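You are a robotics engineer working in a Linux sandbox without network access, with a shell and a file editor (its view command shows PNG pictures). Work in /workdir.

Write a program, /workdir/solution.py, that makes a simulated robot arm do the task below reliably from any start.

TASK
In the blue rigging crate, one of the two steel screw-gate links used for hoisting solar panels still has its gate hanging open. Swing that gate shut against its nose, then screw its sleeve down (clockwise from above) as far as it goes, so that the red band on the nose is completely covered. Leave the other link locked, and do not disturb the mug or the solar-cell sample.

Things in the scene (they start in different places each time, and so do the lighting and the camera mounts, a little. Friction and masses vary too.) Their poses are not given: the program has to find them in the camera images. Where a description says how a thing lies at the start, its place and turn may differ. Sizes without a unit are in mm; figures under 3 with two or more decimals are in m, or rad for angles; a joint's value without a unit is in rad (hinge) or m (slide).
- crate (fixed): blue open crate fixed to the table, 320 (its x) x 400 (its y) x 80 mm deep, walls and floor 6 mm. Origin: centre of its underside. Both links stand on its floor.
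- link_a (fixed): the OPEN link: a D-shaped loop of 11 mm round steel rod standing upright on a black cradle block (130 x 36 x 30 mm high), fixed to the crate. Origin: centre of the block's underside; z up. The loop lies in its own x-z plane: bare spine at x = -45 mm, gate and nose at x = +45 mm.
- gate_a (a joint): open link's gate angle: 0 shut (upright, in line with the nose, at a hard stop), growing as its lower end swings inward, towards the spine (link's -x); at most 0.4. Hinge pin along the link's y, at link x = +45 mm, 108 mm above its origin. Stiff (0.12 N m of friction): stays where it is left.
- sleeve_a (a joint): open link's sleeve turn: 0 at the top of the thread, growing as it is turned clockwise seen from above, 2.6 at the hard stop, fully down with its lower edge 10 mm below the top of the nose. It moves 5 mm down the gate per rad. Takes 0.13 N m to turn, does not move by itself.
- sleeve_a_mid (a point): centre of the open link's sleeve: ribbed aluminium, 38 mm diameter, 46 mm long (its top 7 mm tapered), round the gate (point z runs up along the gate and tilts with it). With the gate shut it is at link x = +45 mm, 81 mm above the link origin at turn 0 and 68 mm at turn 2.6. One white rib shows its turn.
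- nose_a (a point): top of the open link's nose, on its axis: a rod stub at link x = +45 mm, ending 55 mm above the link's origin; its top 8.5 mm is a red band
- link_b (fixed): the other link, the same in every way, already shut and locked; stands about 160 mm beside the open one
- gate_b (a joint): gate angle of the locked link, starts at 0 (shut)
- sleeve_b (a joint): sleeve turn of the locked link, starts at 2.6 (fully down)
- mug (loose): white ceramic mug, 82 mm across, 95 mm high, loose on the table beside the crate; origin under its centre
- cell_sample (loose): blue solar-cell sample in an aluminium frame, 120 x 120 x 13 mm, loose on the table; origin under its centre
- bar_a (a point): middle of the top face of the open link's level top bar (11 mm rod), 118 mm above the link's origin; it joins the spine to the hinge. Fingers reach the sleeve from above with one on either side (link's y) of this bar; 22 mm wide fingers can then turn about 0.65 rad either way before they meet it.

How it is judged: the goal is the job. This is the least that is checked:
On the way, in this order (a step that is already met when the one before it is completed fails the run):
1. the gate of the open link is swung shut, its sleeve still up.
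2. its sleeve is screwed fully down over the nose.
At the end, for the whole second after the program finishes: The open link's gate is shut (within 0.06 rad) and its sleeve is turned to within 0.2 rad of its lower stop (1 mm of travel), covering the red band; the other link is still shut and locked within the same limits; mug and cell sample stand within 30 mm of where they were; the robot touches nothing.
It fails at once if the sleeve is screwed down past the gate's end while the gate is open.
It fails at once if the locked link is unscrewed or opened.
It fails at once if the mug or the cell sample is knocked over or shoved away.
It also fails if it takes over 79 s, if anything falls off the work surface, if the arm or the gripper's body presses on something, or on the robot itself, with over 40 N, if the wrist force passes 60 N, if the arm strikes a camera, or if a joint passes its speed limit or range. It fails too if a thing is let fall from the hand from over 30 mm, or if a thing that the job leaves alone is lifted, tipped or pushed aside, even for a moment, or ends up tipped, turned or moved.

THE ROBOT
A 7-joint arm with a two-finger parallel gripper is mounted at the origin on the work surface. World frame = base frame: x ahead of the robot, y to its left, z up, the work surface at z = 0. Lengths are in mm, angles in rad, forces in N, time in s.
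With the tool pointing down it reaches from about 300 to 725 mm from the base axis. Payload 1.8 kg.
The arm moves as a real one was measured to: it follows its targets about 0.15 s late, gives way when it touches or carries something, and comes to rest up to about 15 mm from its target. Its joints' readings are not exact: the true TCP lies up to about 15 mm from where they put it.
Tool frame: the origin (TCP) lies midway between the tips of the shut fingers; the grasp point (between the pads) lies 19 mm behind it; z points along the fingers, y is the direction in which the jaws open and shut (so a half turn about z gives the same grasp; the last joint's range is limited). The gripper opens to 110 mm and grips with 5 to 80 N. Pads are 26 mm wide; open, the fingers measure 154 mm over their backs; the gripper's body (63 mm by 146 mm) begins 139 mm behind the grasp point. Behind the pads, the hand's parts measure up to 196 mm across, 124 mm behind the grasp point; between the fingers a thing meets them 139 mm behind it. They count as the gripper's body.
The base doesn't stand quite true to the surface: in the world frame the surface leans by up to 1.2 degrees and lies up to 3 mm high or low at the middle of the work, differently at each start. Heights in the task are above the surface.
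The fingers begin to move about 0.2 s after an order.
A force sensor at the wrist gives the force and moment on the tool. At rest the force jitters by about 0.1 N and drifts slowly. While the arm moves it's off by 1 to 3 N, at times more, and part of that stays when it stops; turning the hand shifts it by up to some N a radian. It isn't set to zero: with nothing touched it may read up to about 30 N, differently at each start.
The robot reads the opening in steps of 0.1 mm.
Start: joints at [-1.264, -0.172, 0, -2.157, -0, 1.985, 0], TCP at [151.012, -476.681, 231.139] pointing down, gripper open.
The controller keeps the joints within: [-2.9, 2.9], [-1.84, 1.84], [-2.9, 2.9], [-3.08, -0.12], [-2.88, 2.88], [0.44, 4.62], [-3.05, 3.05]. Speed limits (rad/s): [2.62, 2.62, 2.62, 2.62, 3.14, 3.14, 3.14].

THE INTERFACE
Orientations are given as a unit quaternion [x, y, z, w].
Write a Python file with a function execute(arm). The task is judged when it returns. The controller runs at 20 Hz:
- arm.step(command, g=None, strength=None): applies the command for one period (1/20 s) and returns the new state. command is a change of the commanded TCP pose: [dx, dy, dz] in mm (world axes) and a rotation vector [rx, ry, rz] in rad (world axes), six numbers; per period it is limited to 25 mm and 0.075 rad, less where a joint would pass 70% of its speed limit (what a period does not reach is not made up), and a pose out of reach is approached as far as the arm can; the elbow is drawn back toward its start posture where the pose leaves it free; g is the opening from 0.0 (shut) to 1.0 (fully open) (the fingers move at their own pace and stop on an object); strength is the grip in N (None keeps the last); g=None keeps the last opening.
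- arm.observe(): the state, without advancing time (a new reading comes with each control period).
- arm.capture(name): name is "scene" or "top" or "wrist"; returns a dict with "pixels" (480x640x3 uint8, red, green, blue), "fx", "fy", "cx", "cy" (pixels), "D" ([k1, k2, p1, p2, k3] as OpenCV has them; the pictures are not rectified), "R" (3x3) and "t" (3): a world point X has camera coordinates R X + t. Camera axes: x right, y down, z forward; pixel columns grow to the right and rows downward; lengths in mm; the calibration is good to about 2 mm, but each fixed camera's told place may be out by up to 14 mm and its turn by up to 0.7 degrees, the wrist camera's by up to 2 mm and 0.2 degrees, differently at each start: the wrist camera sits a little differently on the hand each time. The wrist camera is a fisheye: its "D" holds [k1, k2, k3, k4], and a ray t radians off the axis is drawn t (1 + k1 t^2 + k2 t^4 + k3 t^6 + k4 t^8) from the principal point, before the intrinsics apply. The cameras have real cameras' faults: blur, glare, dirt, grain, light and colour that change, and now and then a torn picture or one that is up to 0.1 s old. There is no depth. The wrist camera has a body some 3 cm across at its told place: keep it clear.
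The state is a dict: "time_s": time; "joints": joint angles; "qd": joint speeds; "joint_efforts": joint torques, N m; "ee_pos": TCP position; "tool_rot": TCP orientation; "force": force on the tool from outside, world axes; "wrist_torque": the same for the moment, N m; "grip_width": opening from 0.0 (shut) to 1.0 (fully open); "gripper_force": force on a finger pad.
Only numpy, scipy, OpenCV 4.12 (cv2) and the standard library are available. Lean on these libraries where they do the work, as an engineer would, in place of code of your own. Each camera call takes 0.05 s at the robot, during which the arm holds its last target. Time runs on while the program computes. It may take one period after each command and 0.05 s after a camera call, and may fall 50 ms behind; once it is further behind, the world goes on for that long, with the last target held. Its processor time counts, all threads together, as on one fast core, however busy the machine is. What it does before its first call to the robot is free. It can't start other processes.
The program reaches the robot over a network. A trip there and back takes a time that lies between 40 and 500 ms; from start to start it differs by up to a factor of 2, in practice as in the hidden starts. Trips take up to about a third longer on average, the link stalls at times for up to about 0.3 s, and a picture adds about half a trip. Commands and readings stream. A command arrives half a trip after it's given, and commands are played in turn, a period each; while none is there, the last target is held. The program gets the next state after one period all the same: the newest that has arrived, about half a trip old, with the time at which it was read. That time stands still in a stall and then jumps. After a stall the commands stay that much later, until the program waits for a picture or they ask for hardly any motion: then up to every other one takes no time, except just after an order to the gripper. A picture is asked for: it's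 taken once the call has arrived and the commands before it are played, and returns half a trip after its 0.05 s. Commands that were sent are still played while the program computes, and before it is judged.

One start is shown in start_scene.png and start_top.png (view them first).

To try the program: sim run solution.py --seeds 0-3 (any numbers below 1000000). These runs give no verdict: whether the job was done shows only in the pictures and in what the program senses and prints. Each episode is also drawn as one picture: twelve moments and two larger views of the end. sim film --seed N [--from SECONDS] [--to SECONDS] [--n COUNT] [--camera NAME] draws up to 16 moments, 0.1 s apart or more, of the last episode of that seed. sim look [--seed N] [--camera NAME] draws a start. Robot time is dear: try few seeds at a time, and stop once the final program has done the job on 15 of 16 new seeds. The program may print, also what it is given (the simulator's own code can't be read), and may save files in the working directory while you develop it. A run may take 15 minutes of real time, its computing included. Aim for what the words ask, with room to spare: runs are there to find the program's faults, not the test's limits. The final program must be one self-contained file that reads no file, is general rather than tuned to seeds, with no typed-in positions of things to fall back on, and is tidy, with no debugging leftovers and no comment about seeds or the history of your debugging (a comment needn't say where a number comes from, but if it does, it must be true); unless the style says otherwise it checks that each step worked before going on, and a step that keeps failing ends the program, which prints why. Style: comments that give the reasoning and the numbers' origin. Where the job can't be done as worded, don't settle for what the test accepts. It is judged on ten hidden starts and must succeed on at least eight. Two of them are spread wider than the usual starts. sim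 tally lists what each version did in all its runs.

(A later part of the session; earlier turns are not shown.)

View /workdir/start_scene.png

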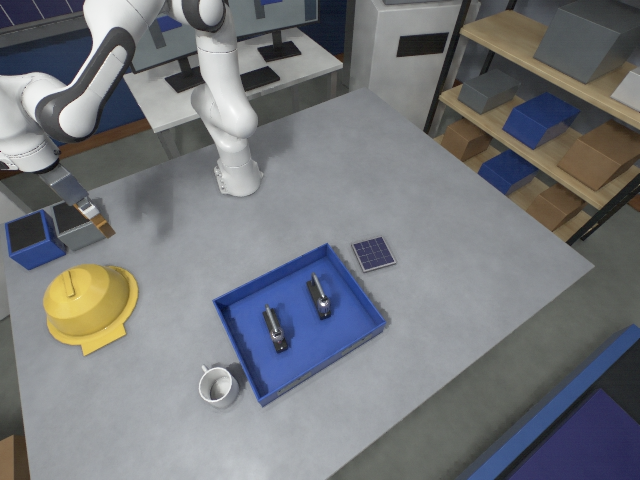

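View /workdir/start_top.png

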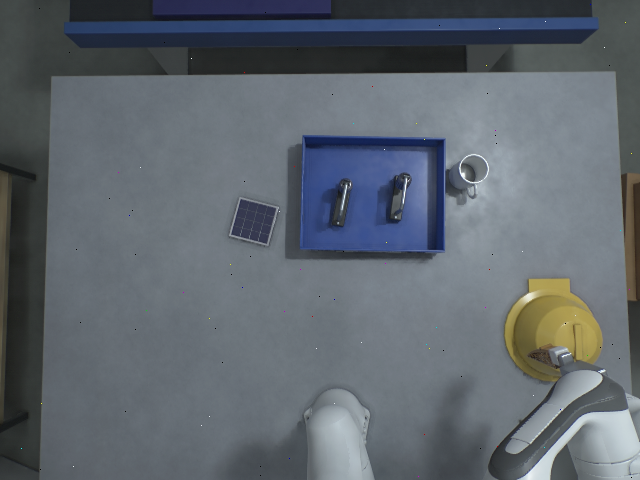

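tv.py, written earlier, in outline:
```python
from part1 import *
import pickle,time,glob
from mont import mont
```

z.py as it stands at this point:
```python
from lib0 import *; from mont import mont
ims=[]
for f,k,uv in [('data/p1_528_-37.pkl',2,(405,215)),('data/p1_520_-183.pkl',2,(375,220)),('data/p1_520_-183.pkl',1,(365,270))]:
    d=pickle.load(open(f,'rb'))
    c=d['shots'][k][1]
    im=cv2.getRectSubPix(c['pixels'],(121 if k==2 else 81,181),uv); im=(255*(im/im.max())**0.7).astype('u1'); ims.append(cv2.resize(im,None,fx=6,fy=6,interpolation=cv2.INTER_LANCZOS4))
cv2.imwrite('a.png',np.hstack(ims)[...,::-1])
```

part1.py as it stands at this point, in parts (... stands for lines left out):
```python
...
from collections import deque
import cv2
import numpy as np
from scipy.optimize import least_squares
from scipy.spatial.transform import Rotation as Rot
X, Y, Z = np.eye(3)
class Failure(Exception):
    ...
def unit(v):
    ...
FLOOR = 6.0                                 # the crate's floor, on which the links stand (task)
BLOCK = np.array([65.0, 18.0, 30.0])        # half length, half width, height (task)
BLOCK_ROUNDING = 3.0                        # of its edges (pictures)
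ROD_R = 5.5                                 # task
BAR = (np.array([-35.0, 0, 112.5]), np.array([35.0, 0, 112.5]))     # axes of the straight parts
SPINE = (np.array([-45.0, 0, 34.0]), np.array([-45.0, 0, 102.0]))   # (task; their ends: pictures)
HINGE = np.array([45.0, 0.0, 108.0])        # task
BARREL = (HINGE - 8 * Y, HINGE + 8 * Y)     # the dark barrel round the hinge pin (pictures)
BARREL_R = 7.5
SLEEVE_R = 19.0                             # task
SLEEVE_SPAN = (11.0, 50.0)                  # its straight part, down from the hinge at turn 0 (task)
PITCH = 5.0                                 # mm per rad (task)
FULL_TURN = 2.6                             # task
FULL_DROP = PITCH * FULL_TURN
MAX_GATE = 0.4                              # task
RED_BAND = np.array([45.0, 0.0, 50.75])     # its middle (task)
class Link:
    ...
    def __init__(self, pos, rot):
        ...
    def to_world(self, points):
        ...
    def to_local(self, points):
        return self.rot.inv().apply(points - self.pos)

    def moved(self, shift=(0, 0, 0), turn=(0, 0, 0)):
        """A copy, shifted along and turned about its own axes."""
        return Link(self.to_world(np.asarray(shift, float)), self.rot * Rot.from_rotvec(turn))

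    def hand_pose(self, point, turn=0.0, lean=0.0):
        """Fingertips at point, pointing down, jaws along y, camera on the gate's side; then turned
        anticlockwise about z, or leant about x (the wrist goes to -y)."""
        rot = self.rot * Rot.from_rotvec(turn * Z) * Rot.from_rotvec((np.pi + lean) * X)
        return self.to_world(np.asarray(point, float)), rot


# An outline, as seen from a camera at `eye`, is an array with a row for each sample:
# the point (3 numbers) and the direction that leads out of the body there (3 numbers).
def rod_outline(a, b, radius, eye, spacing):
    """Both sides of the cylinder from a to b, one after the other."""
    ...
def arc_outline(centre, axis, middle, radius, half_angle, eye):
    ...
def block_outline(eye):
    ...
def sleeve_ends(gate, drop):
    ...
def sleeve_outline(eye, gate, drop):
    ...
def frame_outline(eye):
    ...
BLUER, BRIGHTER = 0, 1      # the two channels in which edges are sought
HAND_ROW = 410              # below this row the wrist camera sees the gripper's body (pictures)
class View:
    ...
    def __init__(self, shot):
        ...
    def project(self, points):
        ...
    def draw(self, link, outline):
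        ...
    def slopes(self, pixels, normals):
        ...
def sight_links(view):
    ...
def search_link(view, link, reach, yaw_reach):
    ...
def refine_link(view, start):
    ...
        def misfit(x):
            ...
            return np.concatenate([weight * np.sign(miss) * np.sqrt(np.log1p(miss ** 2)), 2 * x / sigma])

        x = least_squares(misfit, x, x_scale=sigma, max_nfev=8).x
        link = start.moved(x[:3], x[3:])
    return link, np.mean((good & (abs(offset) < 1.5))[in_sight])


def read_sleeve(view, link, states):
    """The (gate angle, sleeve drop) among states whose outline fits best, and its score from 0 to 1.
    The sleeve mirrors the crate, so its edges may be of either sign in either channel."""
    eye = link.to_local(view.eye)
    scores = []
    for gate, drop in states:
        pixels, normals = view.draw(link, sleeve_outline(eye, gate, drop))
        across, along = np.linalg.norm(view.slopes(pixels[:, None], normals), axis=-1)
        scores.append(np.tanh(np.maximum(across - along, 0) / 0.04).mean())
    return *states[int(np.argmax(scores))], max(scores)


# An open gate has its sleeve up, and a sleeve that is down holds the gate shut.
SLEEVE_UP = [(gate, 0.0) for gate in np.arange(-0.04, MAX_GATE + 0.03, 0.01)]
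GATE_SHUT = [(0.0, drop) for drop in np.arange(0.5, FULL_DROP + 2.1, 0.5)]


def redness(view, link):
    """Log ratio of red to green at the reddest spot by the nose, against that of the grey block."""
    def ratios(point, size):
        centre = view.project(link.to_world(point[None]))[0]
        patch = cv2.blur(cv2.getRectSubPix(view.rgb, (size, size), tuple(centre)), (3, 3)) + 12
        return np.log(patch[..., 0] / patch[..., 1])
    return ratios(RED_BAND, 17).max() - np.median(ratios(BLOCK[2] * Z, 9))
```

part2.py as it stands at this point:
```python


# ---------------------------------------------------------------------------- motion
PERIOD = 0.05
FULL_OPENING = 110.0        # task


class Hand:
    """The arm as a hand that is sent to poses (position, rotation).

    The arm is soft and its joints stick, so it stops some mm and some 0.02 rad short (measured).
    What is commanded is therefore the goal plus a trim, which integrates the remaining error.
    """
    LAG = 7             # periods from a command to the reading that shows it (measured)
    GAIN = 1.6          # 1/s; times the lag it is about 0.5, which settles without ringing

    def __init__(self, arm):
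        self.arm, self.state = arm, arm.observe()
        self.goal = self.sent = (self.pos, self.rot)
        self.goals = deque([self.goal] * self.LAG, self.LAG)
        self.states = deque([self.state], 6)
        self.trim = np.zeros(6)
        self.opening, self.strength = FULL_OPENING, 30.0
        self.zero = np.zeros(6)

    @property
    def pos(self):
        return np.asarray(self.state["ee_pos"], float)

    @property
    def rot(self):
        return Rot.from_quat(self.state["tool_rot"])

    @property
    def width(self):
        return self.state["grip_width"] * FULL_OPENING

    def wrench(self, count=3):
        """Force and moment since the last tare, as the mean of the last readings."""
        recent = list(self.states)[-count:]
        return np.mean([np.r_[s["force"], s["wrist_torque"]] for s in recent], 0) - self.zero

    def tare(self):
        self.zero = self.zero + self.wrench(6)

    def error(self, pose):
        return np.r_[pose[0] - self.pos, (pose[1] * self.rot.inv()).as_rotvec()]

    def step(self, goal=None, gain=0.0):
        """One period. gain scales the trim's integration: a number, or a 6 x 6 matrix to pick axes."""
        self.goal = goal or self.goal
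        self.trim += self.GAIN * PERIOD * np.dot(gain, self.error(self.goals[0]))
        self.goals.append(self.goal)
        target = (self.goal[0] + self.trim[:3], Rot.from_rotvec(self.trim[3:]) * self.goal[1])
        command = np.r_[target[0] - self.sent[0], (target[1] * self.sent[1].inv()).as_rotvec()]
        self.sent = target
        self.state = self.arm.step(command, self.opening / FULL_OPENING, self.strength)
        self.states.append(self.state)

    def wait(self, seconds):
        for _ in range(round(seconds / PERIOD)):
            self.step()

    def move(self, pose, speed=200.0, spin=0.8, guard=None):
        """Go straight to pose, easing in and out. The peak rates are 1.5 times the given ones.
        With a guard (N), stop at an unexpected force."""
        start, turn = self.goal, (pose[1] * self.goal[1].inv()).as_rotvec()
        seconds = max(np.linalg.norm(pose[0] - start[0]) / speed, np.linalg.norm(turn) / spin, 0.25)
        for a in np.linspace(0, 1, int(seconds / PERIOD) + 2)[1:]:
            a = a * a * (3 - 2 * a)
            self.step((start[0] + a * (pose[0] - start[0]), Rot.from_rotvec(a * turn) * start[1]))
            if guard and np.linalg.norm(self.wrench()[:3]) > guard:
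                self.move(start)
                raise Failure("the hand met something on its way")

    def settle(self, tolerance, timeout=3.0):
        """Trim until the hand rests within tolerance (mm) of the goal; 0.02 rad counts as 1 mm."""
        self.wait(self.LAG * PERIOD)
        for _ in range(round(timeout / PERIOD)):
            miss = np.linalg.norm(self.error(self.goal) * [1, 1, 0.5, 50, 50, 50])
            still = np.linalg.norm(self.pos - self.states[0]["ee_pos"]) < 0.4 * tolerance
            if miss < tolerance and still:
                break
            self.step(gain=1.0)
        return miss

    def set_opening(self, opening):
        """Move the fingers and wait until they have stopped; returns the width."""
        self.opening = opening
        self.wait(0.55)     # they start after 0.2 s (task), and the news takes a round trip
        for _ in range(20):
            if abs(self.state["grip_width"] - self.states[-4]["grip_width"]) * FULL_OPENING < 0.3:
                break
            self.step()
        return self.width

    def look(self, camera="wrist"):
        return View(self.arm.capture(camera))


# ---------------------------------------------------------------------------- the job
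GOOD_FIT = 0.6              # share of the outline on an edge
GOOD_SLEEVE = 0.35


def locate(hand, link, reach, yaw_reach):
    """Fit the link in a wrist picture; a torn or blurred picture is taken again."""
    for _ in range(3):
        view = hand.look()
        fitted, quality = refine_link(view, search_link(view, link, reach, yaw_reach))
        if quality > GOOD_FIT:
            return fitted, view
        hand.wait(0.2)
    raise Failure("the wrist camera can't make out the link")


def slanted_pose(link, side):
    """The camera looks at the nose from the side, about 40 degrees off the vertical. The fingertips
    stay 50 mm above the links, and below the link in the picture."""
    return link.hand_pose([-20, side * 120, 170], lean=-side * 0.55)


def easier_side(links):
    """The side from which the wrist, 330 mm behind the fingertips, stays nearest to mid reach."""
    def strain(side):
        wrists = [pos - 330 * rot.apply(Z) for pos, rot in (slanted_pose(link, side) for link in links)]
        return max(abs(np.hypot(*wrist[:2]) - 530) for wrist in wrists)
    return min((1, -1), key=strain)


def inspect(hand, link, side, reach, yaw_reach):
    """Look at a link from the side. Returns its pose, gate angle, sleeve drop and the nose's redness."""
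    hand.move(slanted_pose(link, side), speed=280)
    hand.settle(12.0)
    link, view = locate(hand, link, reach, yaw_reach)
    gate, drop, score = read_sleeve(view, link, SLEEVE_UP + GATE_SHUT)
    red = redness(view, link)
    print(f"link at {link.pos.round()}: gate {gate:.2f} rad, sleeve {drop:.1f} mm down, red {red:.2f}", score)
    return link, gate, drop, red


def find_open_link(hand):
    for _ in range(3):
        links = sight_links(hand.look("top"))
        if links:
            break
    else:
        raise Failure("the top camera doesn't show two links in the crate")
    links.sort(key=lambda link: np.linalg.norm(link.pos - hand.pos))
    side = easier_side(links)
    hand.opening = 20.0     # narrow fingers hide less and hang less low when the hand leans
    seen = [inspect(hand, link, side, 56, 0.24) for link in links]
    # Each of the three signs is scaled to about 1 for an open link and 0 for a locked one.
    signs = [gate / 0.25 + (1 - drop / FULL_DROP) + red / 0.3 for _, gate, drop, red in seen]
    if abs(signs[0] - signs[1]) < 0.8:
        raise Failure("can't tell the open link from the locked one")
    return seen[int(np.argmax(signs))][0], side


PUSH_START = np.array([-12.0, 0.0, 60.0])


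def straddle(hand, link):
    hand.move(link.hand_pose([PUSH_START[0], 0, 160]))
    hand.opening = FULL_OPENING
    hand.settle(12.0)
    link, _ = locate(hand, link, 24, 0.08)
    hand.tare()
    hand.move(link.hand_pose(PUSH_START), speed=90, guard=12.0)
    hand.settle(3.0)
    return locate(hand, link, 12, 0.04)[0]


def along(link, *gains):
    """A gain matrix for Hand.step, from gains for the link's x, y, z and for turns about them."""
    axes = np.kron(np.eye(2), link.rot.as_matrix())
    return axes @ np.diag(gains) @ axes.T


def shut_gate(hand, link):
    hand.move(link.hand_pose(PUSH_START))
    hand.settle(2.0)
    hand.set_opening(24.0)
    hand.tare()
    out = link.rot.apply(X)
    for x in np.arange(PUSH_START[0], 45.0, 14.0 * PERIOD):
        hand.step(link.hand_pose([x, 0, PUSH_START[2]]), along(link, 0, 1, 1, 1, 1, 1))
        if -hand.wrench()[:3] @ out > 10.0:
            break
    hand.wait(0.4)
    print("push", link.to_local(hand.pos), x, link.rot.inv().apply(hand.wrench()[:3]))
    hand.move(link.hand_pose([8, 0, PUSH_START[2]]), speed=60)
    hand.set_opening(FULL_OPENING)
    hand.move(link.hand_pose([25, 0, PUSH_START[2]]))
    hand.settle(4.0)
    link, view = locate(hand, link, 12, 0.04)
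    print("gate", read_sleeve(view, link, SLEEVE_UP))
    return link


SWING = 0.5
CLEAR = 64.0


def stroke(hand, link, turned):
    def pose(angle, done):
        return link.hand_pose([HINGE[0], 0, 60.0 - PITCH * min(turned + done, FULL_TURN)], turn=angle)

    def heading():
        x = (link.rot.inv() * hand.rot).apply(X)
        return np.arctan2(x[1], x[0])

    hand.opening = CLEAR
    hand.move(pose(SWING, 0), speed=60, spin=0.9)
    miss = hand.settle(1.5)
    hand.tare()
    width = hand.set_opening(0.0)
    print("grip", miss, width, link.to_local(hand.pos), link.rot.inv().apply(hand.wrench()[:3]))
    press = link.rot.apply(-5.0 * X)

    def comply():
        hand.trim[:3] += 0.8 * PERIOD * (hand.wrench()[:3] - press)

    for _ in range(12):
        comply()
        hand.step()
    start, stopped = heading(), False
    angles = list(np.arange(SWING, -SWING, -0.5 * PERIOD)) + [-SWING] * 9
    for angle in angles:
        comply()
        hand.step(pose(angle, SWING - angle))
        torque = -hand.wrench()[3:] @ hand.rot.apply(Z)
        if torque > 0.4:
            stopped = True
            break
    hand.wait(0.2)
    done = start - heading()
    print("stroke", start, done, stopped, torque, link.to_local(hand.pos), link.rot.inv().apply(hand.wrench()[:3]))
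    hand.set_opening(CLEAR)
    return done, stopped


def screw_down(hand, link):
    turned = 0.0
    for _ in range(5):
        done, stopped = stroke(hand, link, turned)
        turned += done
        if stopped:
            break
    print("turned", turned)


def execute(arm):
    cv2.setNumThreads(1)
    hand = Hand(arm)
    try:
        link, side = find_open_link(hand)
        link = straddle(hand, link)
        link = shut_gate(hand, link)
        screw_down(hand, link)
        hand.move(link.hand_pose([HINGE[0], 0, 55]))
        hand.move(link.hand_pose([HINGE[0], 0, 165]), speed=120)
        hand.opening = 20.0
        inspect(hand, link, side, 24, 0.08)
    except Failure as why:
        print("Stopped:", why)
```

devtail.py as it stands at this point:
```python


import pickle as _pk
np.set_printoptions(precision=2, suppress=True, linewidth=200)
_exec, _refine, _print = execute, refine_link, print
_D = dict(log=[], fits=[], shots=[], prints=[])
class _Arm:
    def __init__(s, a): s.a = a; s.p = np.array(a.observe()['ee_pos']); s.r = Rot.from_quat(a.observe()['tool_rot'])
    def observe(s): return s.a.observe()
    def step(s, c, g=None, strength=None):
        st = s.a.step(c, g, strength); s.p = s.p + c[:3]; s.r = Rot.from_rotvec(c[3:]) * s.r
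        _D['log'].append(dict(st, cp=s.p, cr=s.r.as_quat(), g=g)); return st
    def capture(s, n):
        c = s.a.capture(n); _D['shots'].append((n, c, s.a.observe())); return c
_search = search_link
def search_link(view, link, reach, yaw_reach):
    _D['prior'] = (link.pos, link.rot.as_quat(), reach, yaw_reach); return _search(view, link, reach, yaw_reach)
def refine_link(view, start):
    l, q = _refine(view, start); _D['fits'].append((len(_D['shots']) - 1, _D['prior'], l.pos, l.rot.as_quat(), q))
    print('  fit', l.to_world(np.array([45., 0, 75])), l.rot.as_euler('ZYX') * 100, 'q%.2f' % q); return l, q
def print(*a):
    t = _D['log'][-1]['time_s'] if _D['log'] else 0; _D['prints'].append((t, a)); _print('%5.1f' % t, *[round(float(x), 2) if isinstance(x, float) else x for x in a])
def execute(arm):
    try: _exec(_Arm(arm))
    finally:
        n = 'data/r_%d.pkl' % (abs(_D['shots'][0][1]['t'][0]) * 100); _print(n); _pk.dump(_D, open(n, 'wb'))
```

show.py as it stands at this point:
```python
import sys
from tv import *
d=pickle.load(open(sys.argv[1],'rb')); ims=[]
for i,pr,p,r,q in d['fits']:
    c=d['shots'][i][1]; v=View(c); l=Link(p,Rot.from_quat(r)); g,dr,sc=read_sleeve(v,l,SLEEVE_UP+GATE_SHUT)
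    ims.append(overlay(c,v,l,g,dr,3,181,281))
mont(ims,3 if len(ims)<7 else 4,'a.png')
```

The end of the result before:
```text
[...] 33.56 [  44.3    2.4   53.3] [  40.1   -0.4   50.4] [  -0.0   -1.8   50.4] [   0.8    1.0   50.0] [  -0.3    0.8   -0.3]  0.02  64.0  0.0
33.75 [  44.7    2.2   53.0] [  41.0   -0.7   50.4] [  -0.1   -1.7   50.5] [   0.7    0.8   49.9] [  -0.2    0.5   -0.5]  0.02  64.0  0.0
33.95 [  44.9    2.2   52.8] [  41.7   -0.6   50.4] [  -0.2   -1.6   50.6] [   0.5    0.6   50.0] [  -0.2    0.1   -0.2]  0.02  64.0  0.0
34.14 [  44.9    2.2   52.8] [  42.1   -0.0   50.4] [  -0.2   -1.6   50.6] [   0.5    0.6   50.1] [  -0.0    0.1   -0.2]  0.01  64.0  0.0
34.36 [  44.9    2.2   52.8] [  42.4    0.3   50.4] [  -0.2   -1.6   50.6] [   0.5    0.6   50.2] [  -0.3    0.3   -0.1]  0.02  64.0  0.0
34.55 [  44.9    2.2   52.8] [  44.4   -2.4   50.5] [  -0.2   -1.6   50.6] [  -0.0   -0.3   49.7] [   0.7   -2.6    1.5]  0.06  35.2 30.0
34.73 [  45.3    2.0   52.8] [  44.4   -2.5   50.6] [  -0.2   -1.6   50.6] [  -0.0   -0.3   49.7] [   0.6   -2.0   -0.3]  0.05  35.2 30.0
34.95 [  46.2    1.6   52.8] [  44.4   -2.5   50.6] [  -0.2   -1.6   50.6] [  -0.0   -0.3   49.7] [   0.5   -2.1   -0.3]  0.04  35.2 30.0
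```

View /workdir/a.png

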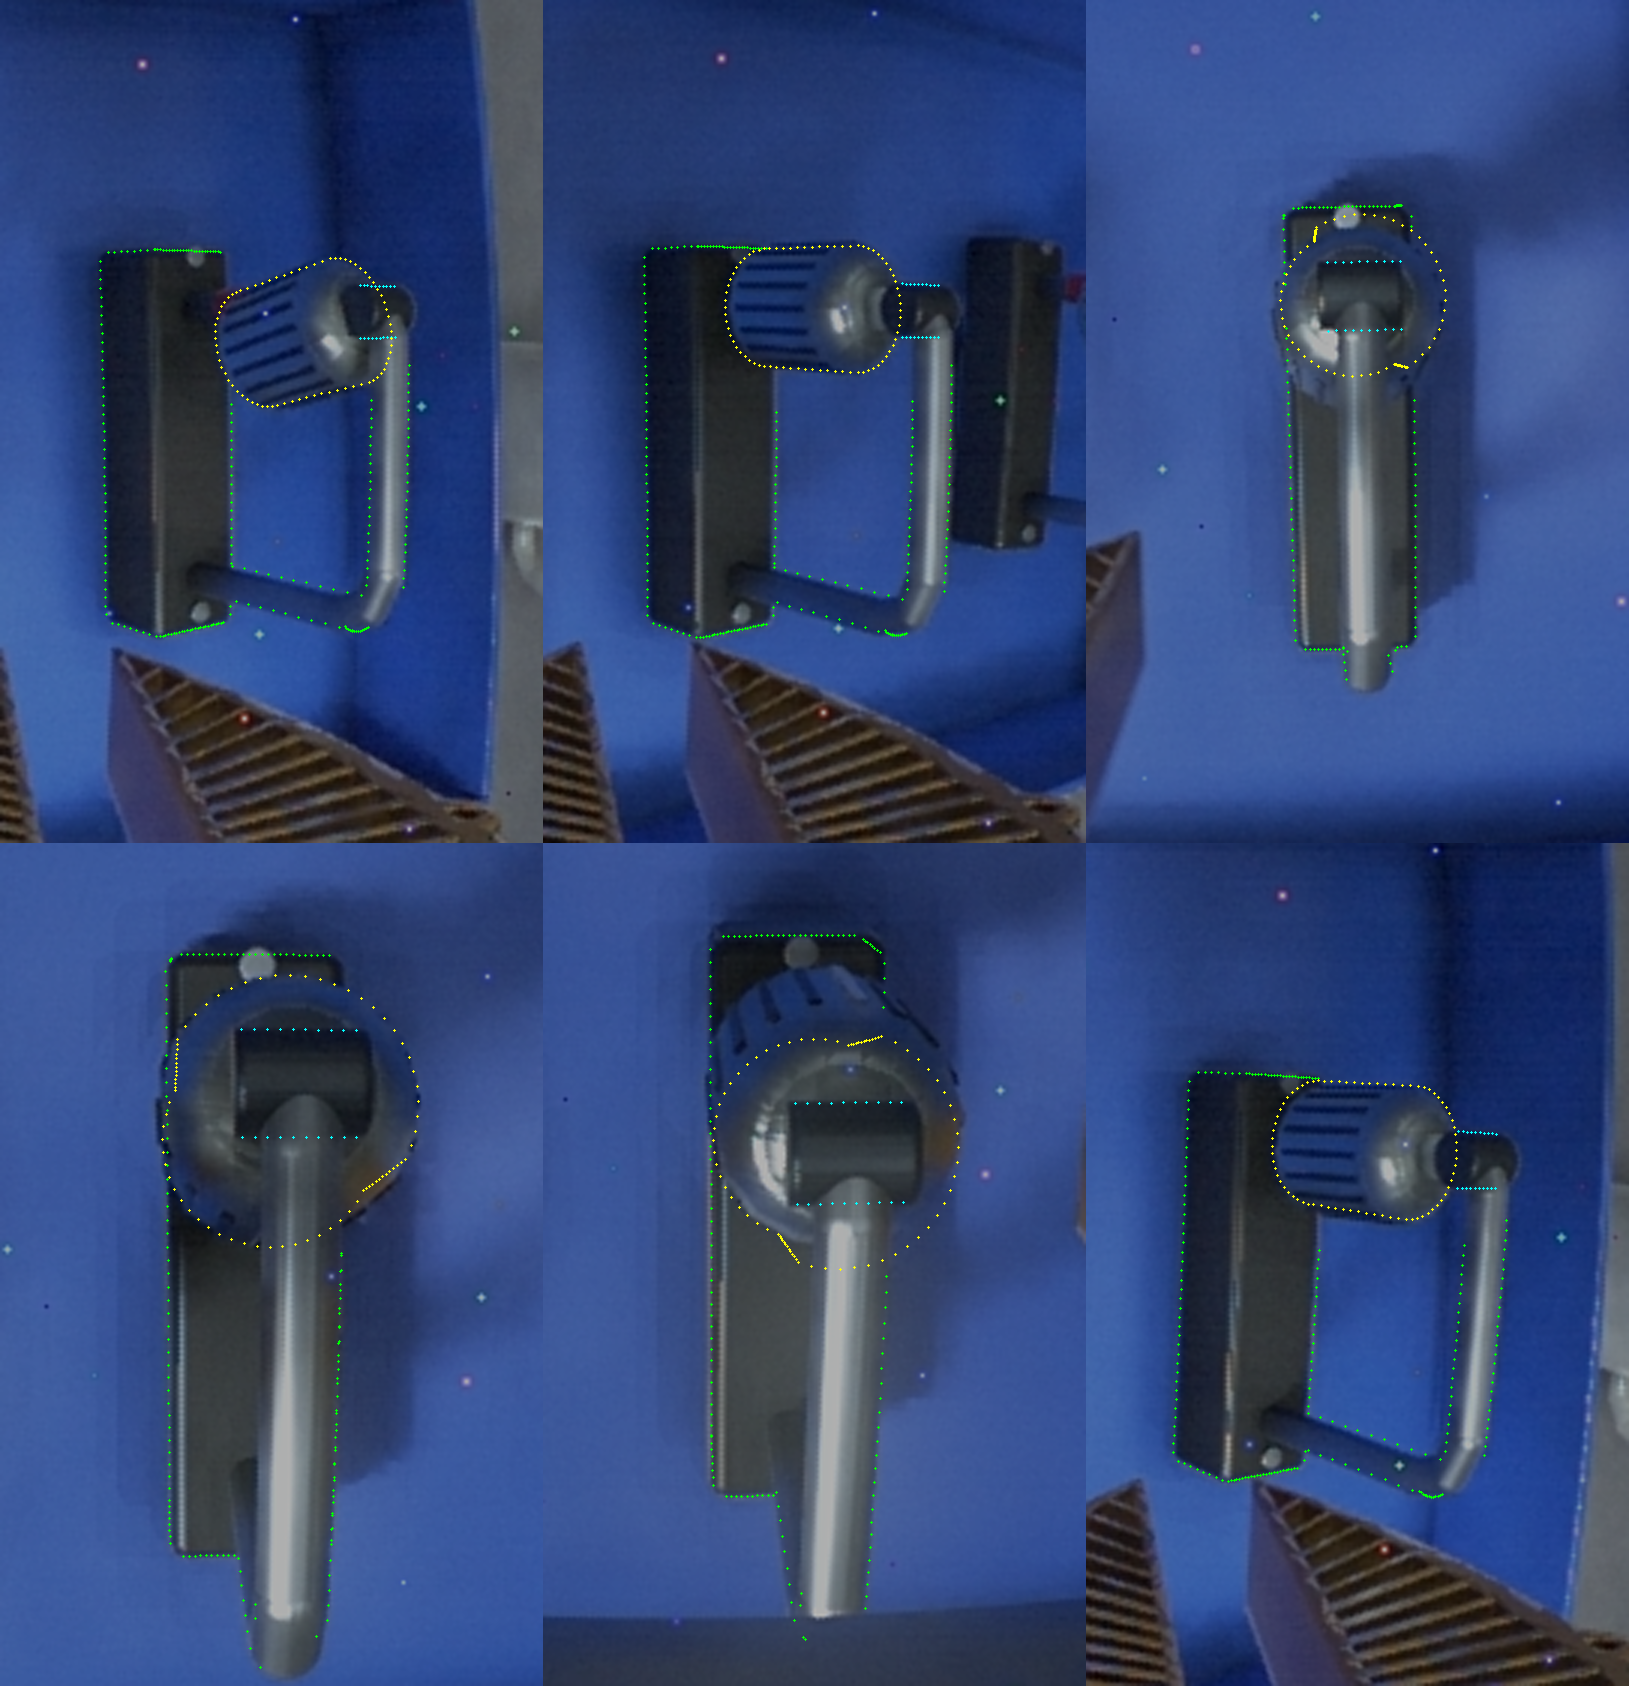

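```bash
cd /workdir; python3 - <<'E'
s=open('part1.py').read()
s=s.replace('''    def hand_pose(self, point, turn=0.0, lean=0.0):
        """Fingertips at point, pointing down, jaws along y, camera on the gate's side; then turned
        anticlockwise about z, or leant about x (the wrist goes to -y)."""
        rot = self.rot * Rot.from_rotvec(turn * Z) * Rot.from_rotvec((np.pi + lean) * X)
        return self.to_world(np.asarray(point, float)), rot
''','''    def hand_pose(self, point, turn=(0, 0, 0)):
        """Fingertips at point, pointing down, jaws along y, camera on the gate's side; the hand is
        then turned by a rotation vector. Both are in the link's frame."""
        rot = self.rot * Rot.from_rotvec(turn) * Rot.from_rotvec(np.pi * X)
        return self.to_world(np.asarray(point, float)), rot
''')
a=s.index('def read_sleeve'); b=s.index('def redness')
s=s[:a]+'''def read_sleeve(view, link):
    """From the side: the gate angle and sleeve drop whose outline fits best, and its score (0 to 1)."""
    # An open gate has its sleeve up, and a sleeve that is down holds the gate shut.
    states = [(gate, 0.0) for gate in np.arange(0.0, MAX_GATE + 0.03, 0.01)]
    states += [(0.0, drop) for drop in np.arange(0.5, FULL_DROP + 2.1, 0.5)]
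    eye = link.to_local(view.eye)
    scores = []
    for gate, drop in states:
        pixels, normals = view.draw(link, sleeve_outline(eye, gate, drop))
        # The sleeve mirrors the crate, so its edges may be of either sign in either channel.
        across, along = np.linalg.norm(view.slopes(pixels[:, None], normals), axis=-1)
        scores.append(np.tanh(np.maximum(across - along, 0) / 0.04).mean())
    return *states[int(np.argmax(scores))], max(scores)


def read_gate(view, link):
    """From above, with the sleeve up: the gate angle, from where the sleeve's lower rim stands blue
    against the block. Past about 0.15 rad the upper rim hides it, so wider angles read as that."""
    eye = link.to_local(view.eye)
    gates = np.arange(-0.06, 0.21, 0.005)
    scores = []
    for gate in gates:
        top, bottom = sleeve_ends(gate, 0.0)
        pixels, normals = view.draw(link, arc_outline(bottom, unit(top - bottom), X, SLEEVE_R, 0.6, eye))
        scores.append(-view.slopes(pixels[:, None], normals)[0][..., BLUER].mean())
    return gates[np.argmax(scores)]


'''+s[b:]
open('part1.py','w').write(s)
E
cat > part2.py <<'E'


# ---------------------------------------------------------------------------- motion
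PERIOD = 0.05
FULL_OPENING = 110.0        # task
GRIP = 30.0                 # holds over 0.5 N m on the sleeve (measured); turning it takes 0.13


class Hand:
    """The arm, as a hand that is sent to poses (position, rotation).

    The arm is soft (about 0.5 N/mm) and its joints stick, so it stops some mm and some 0.02 rad
    short (measured). What is commanded is therefore the goal plus a trim. In free space the trim
    integrates the error of the pose, in contact that of the force.
    """
    LAG = 7             # periods from a command to the reading that shows it (measured)
    POSE_GAIN = 1.3     # 1/s; times the lag it stays under 0.5, which leaves little overshoot
    FORCE_GAIN = 2.2    # mm/s per N; with the arm's stiffness that makes about the same rate

    def __init__(self, arm):
        self.arm, self.state = arm, arm.observe()
        self.goal = self.sent = (self.pos, self.rot)
        self.goals = deque([self.goal] * self.LAG, self.LAG)
        self.states = deque([self.state], 5)
        self.fresh = True
        self.trim = np.zeros(6)
        self.zero = np.zeros(6)
        self.opening = FULL_OPENING

    @property
    def pos(self):
        return np.asarray(self.state["ee_pos"], float)

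    @property
    def rot(self):
        return Rot.from_quat(self.state["tool_rot"])

    @property
    def width(self):
        return self.state["grip_width"] * FULL_OPENING

    def wrench(self, count=3):
        """Force and moment on the hand since the last tare, as the mean of the last readings."""
        recent = list(self.states)[-count:]
        return np.mean([np.r_[s["force"], s["wrist_torque"]] for s in recent], 0) - self.zero

    def tare(self):
        self.zero = self.zero + self.wrench(len(self.states))

    def error(self, pose):
        return np.r_[pose[0] - self.pos, (pose[1] * self.rot.inv()).as_rotvec()]

    def trim_pose(self, free=None):
        """Integrate the pose error, except along the direction `free`."""
        error = self.error(self.goals[0])
        if free is not None:
            error[:3] -= (error[:3] @ free) * free
        self.trim += self.fresh * self.POSE_GAIN * PERIOD * error

    def trim_force(self, press):
        """Give way until the hand presses with just the force `press`."""
        self.trim[:3] += self.fresh * self.FORCE_GAIN * PERIOD * (self.wrench()[:3] + press)

    def step(self, goal=None):
        self.goal = goal or self.goal
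        self.goals.append(self.goal)
        target = (self.goal[0] + self.trim[:3], Rot.from_rotvec(self.trim[3:]) * self.goal[1])
        command = np.r_[target[0] - self.sent[0], (target[1] * self.sent[1].inv()).as_rotvec()]
        self.sent = target
        self.state = self.arm.step(command, self.opening / FULL_OPENING, GRIP)
        # While the network stalls the same reading comes again; it mustn't be integrated twice.
        self.fresh = self.state["time_s"] > self.states[-1]["time_s"]
        if self.fresh:
            self.states.append(self.state)

    def wait(self, seconds, until=lambda: False):
        """Hold the goal for that long, or until the condition is met; returns whether it was."""
        for _ in range(round(seconds / PERIOD)):
            self.step()
            if until():
                return True
        return False

    def move(self, pose, speed=200.0, spin=0.8, guard=np.inf):
        """Go straight to pose, easing in and out; back off at a force over guard. The peak rates are
        1.5 times the given ones, and must stay under the controller's 500 mm/s and 1.5 rad/s."""
        start, turn = self.goal, (pose[1] * self.goal[1].inv()).as_rotvec()
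        seconds = max(np.linalg.norm(pose[0] - start[0]) / speed, np.linalg.norm(turn) / spin, 0.2)
        for a in np.linspace(0, 1, int(seconds / PERIOD) + 2)[1:]:
            a = a * a * (3 - 2 * a)
            self.step((start[0] + a * (pose[0] - start[0]), Rot.from_rotvec(a * turn) * start[1]))
            if np.linalg.norm(self.wrench()[:3]) > guard:
                self.move(start)
                raise Failure("the hand met something on its way")

    def settle(self, tolerance):
        """Trim until the hand rests within tolerance (mm) of the goal. Height is less critical and
        counts half; 0.02 rad counts as 1 mm. Sticking joints can make the last mm take long, so
        the tolerance widens with time."""
        self.wait(self.LAG * PERIOD)
        for t in np.arange(0, 4.0, PERIOD):
            miss = np.linalg.norm(self.error(self.goal) * [1, 1, 0.5, 50, 50, 50])
            if miss > tolerance + 0.6 * t:
                self.trim_pose()
            elif np.linalg.norm(self.pos - self.states[0]["ee_pos"]) < min(0.4 * tolerance, 2.0):
                return
            self.step()
        raise Failure(f"the arm stays {miss:.0f} mm from its goal")

    def open_to(self, opening):
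        self.opening = opening
        if not self.wait(2.0, lambda: abs(self.width - opening) < 2):
            raise Failure(f"the fingers stop at {self.width:.0f} mm instead of {opening:.0f}")

    def look(self, camera="wrist"):
        return View(self.arm.capture(camera))


def retry(tries, step, *args):
    for _ in range(tries - 1):
        try:
            return step(*args)
        except Failure as why:
            print("Trying again:", why)
    return step(*args)


# ---------------------------------------------------------------------------- finding the open link
GOOD_FIT = 0.5      # share of the outline on an edge; true fits mostly reach 0.8 to 0.95 (measured)
HOVER = 165.0       # fingertips over the link's origin when travelling: 47 mm above the top bars


def locate(hand, link, reach, yaw_reach):
    """Fit the link in a wrist picture; a torn or blurred picture is taken again."""
    for _ in range(3):
        view = hand.look()
        fitted, quality = refine_link(view, search_link(view, link, reach, yaw_reach))
        if quality > GOOD_FIT:
            return fitted, view
        reach += 12
    raise Failure("the wrist camera can't make out the link")


def slanted_pose(link, side):
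    """Puts the camera abeam of the nose, about 37 degrees off the vertical, where both the gate's
    angle and the red band show. The slight pitch keeps the link above the fingers in the picture."""
    return link.hand_pose([-45, side * 112, HOVER + 5], [-side * 0.53, 0.12, 0])


def easier_side(links):
    """The side from which the wrist, about 330 mm behind the fingertips, is nearer to mid reach."""
    def strain(side):
        wrists = [pos - 330 * rot.apply(Z) for pos, rot in (slanted_pose(link, side) for link in links)]
        return max(abs(np.hypot(*wrist[:2]) - 530) for wrist in wrists)
    return min((1, -1), key=strain)


def inspect(hand, link, side):
    """Look at a link from the side. Returns its pose, gate angle, sleeve drop and the nose's redness."""
    hand.opening = 20.0     # narrow fingers hide less, and hang less low when the hand leans
    hand.move(slanted_pose(link, side), speed=250)
    hand.settle(14.0)
    # The top camera and the arm's readings may together be 45 mm out, which is some 55 pixels.
    link, view = locate(hand, link, 56, 0.24)
    gate, drop, score = read_sleeve(view, link)
    # The frame is nearly symmetric; only the sleeve tells for sure at which end the gate is.
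    reverse, _ = refine_link(view, link.moved(turn=np.pi * Z))
    reverse_gate, reverse_drop, reverse_score = read_sleeve(view, reverse)
    if reverse_score > score:
        link, gate, drop = reverse, reverse_gate, reverse_drop
    red = redness(view, link)
    print(f"Link at {link.pos.round()}: gate {gate:.2f} rad, sleeve {drop:.1f} mm down, redness {red:.2f}")
    return link, gate, drop, red


def sight_crate(hand):
    links = sight_links(hand.look("top"))
    if links is None:
        raise Failure("the top camera doesn't show two links")
    return sorted(links, key=lambda link: np.linalg.norm(link.pos - hand.pos))


def pick_open_link(hand, links):
    side = easier_side(links)
    seen = [inspect(hand, link, side) for link in links]
    # Three independent signs, each scaled to about 1 for an open link and 0 for a locked one.
    signs = [gate / 0.25 + (1 - drop / FULL_DROP) + np.clip(red / 0.25, 0, 1) for _, gate, drop, red in seen]
    if abs(signs[0] - signs[1]) < 1:
        raise Failure("can't tell the open link from the locked one")
    return seen[int(np.argmax(signs))][0]


# ---------------------------------------------------------------------------- shutting the gate
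TIP_HEIGHT = 60.0       # 2 mm above the raised sleeve's lower rim: the pads lie on its straight part
PUSH_FROM = -12.0       # the fingers' edges are then 7 mm short of a fully open sleeve
PUSH_OPENING = 24.0     # clears the 11 mm bar by 6 mm a side, and cradles the 38 mm sleeve
PUSH_FORCE = 9.0        # the gate moves at 3 to 5 N (measured)
PUSH_ENDS_AT = 20.0     # the fingertips' x with the gate at its stop (measured)


def straddle(hand, link):
    """Bring the open fingers down on both sides of the loop; returns the pose measured from there."""
    hand.move(link.hand_pose([PUSH_FROM, 0, HOVER]))
    hand.opening = FULL_OPENING
    hand.settle(14.0)
    link, _ = locate(hand, link, 28, 0.08)
    hand.tare()
    hand.move(link.hand_pose([PUSH_FROM, 0, TIP_HEIGHT]), speed=90, guard=12.0)
    hand.settle(5.0)
    return link


def shut_gate(hand, link):
    """Push the gate to its stop, and check by touch and by sight. Returns the pose, measured anew."""
    hand.move(link.hand_pose([PUSH_FROM, 0, TIP_HEIGHT]), speed=60)
    hand.wait(1.0, lambda: np.linalg.norm(hand.error(hand.goal)[:3]) < 10)
    link, _ = locate(hand, link, 14, 0.04)
    hand.move(link.hand_pose([PUSH_FROM, 0, TIP_HEIGHT]))
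    hand.settle(2.5)
    hand.open_to(PUSH_OPENING)
    hand.tare()
    out = link.rot.apply(X)
    # The goal runs well past the stop, because the soft arm needs some 25 mm to build the force.
    for x in np.arange(PUSH_FROM, PUSH_ENDS_AT + 45, 18.0 * PERIOD):
        force = -hand.wrench()[:3] @ out
        if force > PUSH_FORCE:
            break
        if x < PUSH_FROM + 25 and force < 1.5:      # once they touch, the sleeve centres the fingers
            hand.trim_pose(free=out)
        hand.step(link.hand_pose([x, 0, TIP_HEIGHT]))
    hand.wait(0.3)
    reached = link.to_local(hand.pos)[0]
    hand.move(link.hand_pose([PUSH_ENDS_AT - 8, 0, TIP_HEIGHT]), speed=80)
    hand.open_to(FULL_OPENING)
    hand.settle(10.0)
    link, view = locate(hand, link, 14, 0.04)
    gate = read_gate(view, link)
    print(f"Gate pushed with {force:.0f} N to x = {reached:.1f} mm; it reads {gate:.3f} rad")
    if force < PUSH_FORCE or abs(reached - PUSH_ENDS_AT) > 7 or gate > 0.06:
        raise Failure("the gate isn't at its stop")
    return link


# ---------------------------------------------------------------------------- screwing the sleeve down
SWING = 0.5             # each way; the fingers would meet the top bar at 0.65 (task)
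TURN_RATE = 0.55        # rad/s
REGRIP_OPENING = 64.0   # clears the sleeve by 13 mm a side
STOP_TORQUE = 0.4       # three times what it takes to turn the sleeve
HOLD_SHUT = 6.0         # outward force on the sleeve; at its 30 mm lever it outdoes the hinge's friction
NOSE_CAUGHT = 0.9       # the sleeve's rim passes the nose's top at 0.6 rad; by now it holds the gate


def stroke(hand, link, turned):
    """Grip the sleeve, turn it clockwise through one swing or up to a stop, and let go.
    Returns the turn so far, and whether a stop was felt."""
    def pose(angle):
        drop = PITCH * min(turned + SWING - angle, FULL_TURN)
        return link.hand_pose([HINGE[0], 0, TIP_HEIGHT - drop], angle * Z)

    def heading():
        x, y, _ = (link.rot.inv() * hand.rot).apply(X)
        return np.arctan2(y, x)

    out = link.rot.apply(X)
    hand.opening = REGRIP_OPENING
    hand.move(pose(SWING), speed=60, spin=0.9)
    hand.settle(2.5)
    hand.tare()
    hand.opening = 0.0
    gripped = hand.wait(2.0, lambda: hand.state["gripper_force"] > 0.8 * GRIP)
    hand.wait(0.15)
    width = hand.width
    if not gripped or abs(width - 2 * SLEEVE_R) > 6:    # it reads 35 mm on the sleeve (measured)
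        hand.open_to(REGRIP_OPENING)
        raise Failure(f"the fingers closed to {width:.0f} mm, which isn't the sleeve")

    # Until the sleeve is over the nose only the hand keeps the gate shut, so it presses outward first.
    if turned < NOSE_CAUGHT:
        for _ in range(round(3.0 / PERIOD)):
            if -hand.wrench()[:3] @ out > 0.7 * HOLD_SHUT:
                break
            hand.trim_force(HOLD_SHUT * out)
            hand.step()

    start, stopped = heading(), False
    for angle in np.r_[np.arange(SWING, -SWING, -TURN_RATE * PERIOD), [-SWING] * (hand.LAG + 2)]:
        loose = turned + start - heading() < NOSE_CAUGHT
        hand.trim_force(loose * HOLD_SHUT * out)
        hand.step(pose(angle))
        # The tool's z points down, so a sleeve that resists gives a negative moment about it.
        stopped = -hand.wrench()[3:] @ hand.rot.apply(Z) > STOP_TORQUE
        if stopped:
            break
    # Let the side force go, or the hand would spring aside as the fingers open.
    for _ in range(round(1.5 / PERIOD)):
        if np.linalg.norm(hand.wrench()[:3]) < 2.5:
            break
        hand.trim_force(np.zeros(3))
        hand.step()
    turned += start - heading()
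    hand.open_to(REGRIP_OPENING)
    print(f"Sleeve turned {turned:.2f} rad" + (", up to a stop" if stopped else ""))
    return turned, stopped


def screw_down(hand, link):
    """Three strokes should do. A stop that comes early may be a finger on the bar, so it counts only
    if a fresh grip gets no further; the last picture then tells whether it was the thread's end."""
    turned = 0.0
    for _ in range(6):
        before = turned
        turned, stopped = retry(2, stroke, hand, link, turned)
        if stopped and (turned > FULL_TURN - 0.1 or turned - before < 0.15):
            return
    raise Failure("the sleeve doesn't come to its stop")


def confirm(hand, link):
    _, gate, drop, red = inspect(hand, link, easier_side([link]))
    if gate > 0 or drop < FULL_DROP - 2.5 or red > 0.15:    # the drop reads to about 2 mm (measured)
        raise Failure("the link doesn't look locked")


def execute(arm):
    cv2.setNumThreads(1)    # all threads' time is charged, so more of them gain nothing
    hand = Hand(arm)
    try:
        links = retry(3, sight_crate, hand)
        link = retry(2, pick_open_link, hand, links)
        link = retry(2, straddle, hand, link)
        link = retry(3, shut_gate, hand, link)
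        screw_down(hand, link)
        hand.move(link.hand_pose([HINGE[0], 0, HOVER]), speed=110)
        retry(2, confirm, hand, link)
        print("Done: the gate is shut and the sleeve is down.")
    except Failure as why:
        print("Stopped:", why)
E
sed -i 's/read_sleeve(v,l,SLEEVE_UP+GATE_SHUT)/read_sleeve(v,l)/' show.py tv.py
python3 - <<'E'
s=open('/workdir/devtail.py').read()
s=s.replace("_D['prior'] = (","_D['new'] = True; _D['prior'] = (").replace("    l, q = _refine(view, start); _D","    if not _D.pop('new', False): return _refine(view, start)\n    l, q = _refine(view, start); _D")
open('/workdir/devtail.py','w').write(s)
E
cat > z.py <<'E'
from tv import *
d=pickle.load(open('data/r_7808.pkl','rb'))
for i,pr,p,r,q in d['fits']:
    v=View(d['shots'][i][1]); l=Link(p,Rot.from_quat(r))
    rv,q2=refine_link(v,l.moved(turn=np.pi*Z))
    f,q3=refine_link(v,search_link(v,Link(pr[0],Rot.from_quat(pr[1])).moved(turn=np.pi*Z),56,.24)); f2,q4=refine_link(v,f.moved(turn=np.pi*Z))
    print(i,read_gate(v,l),np.array(read_sleeve(v,l)),np.array(read_sleeve(v,rv)),q2,'flipped prior',q3,q4,f2.pos-l.pos)
E
python3 z.py; cat part1.py part2.py devtail.py > dev.py; sim run dev.py --seeds 11,13,26
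```

```text
1 0.04499999999999996 [0.24  0.    0.626] [0.43  0.    0.286] 0.7022222222222222 flipped prior 0.7022222222222222 0.9391304347826087 [-0.051  0.069 -0.013]
2 0.08999999999999991 [ 0.    13.5    0.738] [0.43  0.    0.335] 0.7678571428571429 flipped prior 0.7723214285714286 0.9078947368421053 [-0.111 -0.039 -0.149]
3 0.07999999999999993 [0.1  0.   0.42] [ 0.    15.     0.266] 0.6956521739130435 flipped prior 0.7251908396946565 0.9047619047619048 [-0.083 -0.058 -0.684]
4 0.07499999999999993 [0.28  0.    0.491] [ 0.    15.     0.204] 0.6689655172413793 flipped prior 0.6666666666666666 0.8630952380952381 [-0.013 -0.031 -0.073]
5 -0.04000000000000001 [0.24  0.    0.449] [ 0.    15.     0.149] 0.7727272727272727 flipped prior 0.7063492063492064 0.8439716312056738 [0.062 0.009 0.18 ]
6 0.17499999999999988 [ 0.    13.     0.627] [0.    0.5   0.398] 0.78125 flipped prior 0.7991071428571429 0.9344978165938864 [-0.027  0.238 -0.067]
seed 11: ran (43.13 s, 1.75 s of it while the program computed)
  peaks (forces smoothed over 0.04 s; joint_speed as a share of its limit): {'wrist_N': 12.69, 'joint_speed': 0.69}
  printed:
      3.4   fit [626.36 -10.5   72.53] [-35.3   -0.31  -3.24] q0.82
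      3.4 Link at [584.   3.  -3.]: gate 0.00 rad, sleeve 13.5 mm down, redness -0.03
      5.4   fit [646.75 149.87  74.2 ] [-58.39  -1.34  -2.48] q0.78
      5.4 Link at [609. 173.  -1.]: gate 0.22 rad, sleeve 0.0 mm down, redness -0.02
      7.4   fit [650.53 145.87  78.5 ] [-59.42  -2.97  -2.22] q0.83
     10.1   fit [649.14 149.67  81.23] [-58.74  -3.14  -1.57] q0.82
     17.7   fit [646.72 149.2   77.17] [-59.13  -2.18  -1.43] q0.83
     17.7 Gate pushed with 9 N to x = 21.3 mm; it reads -0.030 rad
     26.3 Sleeve turned 0.97 rad
     31.4 Sleeve turned 1.92 rad
     38.6 Sleeve turned 2.64 rad, up to a stop
     41.2   fit [647.84 151.06  75.53] [-58.57  -1.78  -2.59] q0.82
     41.2 Link at [610. 174.  -0.]: gate 0.00 rad, sleeve 14.0 mm down, redness -0.04
     41.2 Done: the gate is shut and the sleeve is down.
    data/r_6862.pkl
seed 13: ran (51.48 s, 2.86 s of it while the program computed)
  peaks (forces smoothed over 0.04 s; joint_speed as a share of its limit): {'wrist_N': 13.05, 'joint_speed': 0.55}
  printed:
      3.8   fit [638.8   87.18  75.19] [-54.55   0.01  -3.07] q0.64
      3.8 Link at [599. 109.   0.]: gate 0.23 rad, sleeve 0.0 mm down, redness -0.04
      5.7   fit [643.95 274.42  75.23] [-5.68  1.33 -1.04] q0.49
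      5.7   fit [644.18 274.46  74.93] [-6.33  1.33 -0.96] q0.49
      5.7   fit [644.1  274.7   74.91] [-6.13  1.27 -0.82] q0.47
      5.7 Trying again: the wrist camera can't make out the link
      8.8   fit [639.58  87.84  74.22] [-53.99   0.16  -3.12] q0.60
      8.8 Link at [600. 109.  -1.]: gate 0.23 rad, sleeve 0.0 mm down, redness -0.01
     10.8   fit [643.95 274.9   74.92] [-5.85  1.51 -0.89] q0.50
     10.8 Link at [598. 277.   1.]: gate 0.00 rad, sleeve 13.5 mm down, redness -0.07
     13.1   fit [641.94  83.21  79.77] [-54.93  -1.05  -1.41] q0.89
     15.8   fit [640.88  87.32  83.71] [-54.96  -1.17  -1.05] q0.85
     22.8   fit [638.93  87.13  79.5 ] [-55.19  -0.08  -0.92] q0.87
     22.8 Gate pushed with 9 N to x = 20.0 mm; it reads -0.030 rad
     30.2 Sleeve turned 0.97 rad, up to a stop
     36.5 Sleeve turned 1.71 rad, up to a stop
     42.5 Sleeve turned 2.09 rad, up to a stop
     46.7 Sleeve turned 2.14 rad, up to a stop
     49.4   fit [639.03  87.2   74.91] [-54.91  -0.21  -3.  ] q0.57
     49.4 Link at [600. 109.  -0.]: gate 0.00 rad, sleeve 12.5 mm down, redness -0.07
     49.4 Done: the gate is shut and the sleeve is down.
    data/r_6968.pkl
seed 26: ran (42.59 s, 1.77 s of it while the program computed)
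  peaks (forces smoothed over 0.04 s; joint_speed as a share of its limit): {'wrist_N': 13.6, 'joint_speed': 0.55}
  printed:
      2.7   fit [ 521.01 -125.3    76.13] [-14.07   1.09  -3.29] q0.78
      2.7 Link at [ 475. -121.    2.]: gate 0.00 rad, sleeve 13.0 mm down, redness -0.02
      4.7   fit [543.81  34.53  74.57] [-24.44   0.79  -3.09] q0.87
      4.7 Link at [499.  43.  -0.]: gate 0.24 rad, sleeve 0.0 mm down, redness -0.01
      6.6   fit [550.32  32.05  76.56] [-25.51  -1.23  -1.19] q0.87
      9.2   fit [550.41  37.86  79.97] [-24.84  -1.74  -1.31] q0.73
     16.3   fit [548.78  37.76  78.24] [-24.62  -0.47  -2.01] q0.59
     16.3 Gate pushed with 9 N to x = 21.4 mm; it reads -0.025 rad
     24.9 Sleeve turned 0.97 rad
     31.5 Sleeve turned 1.91 rad
     37.8 Sleeve turned 2.58 rad, up to a stop
     40.5   fit [544.66  34.7   75.68] [-24.64   0.2   -3.23] q0.93
     40.5 Link at [500.  43.   1.]: gate 0.00 rad, sleeve 12.5 mm down, redness -0.02
     40.5 Done: the gate is shut and the sleeve is down.
    data/r_5934.pkl
seed 11 drawn, picture: /workdir/pics/film_9_11.png
seed 13 drawn, picture: /workdir/pics/film_9_13.png
seed 26 drawn, picture: /workdir/pics/film_9_26.png
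3 run
```

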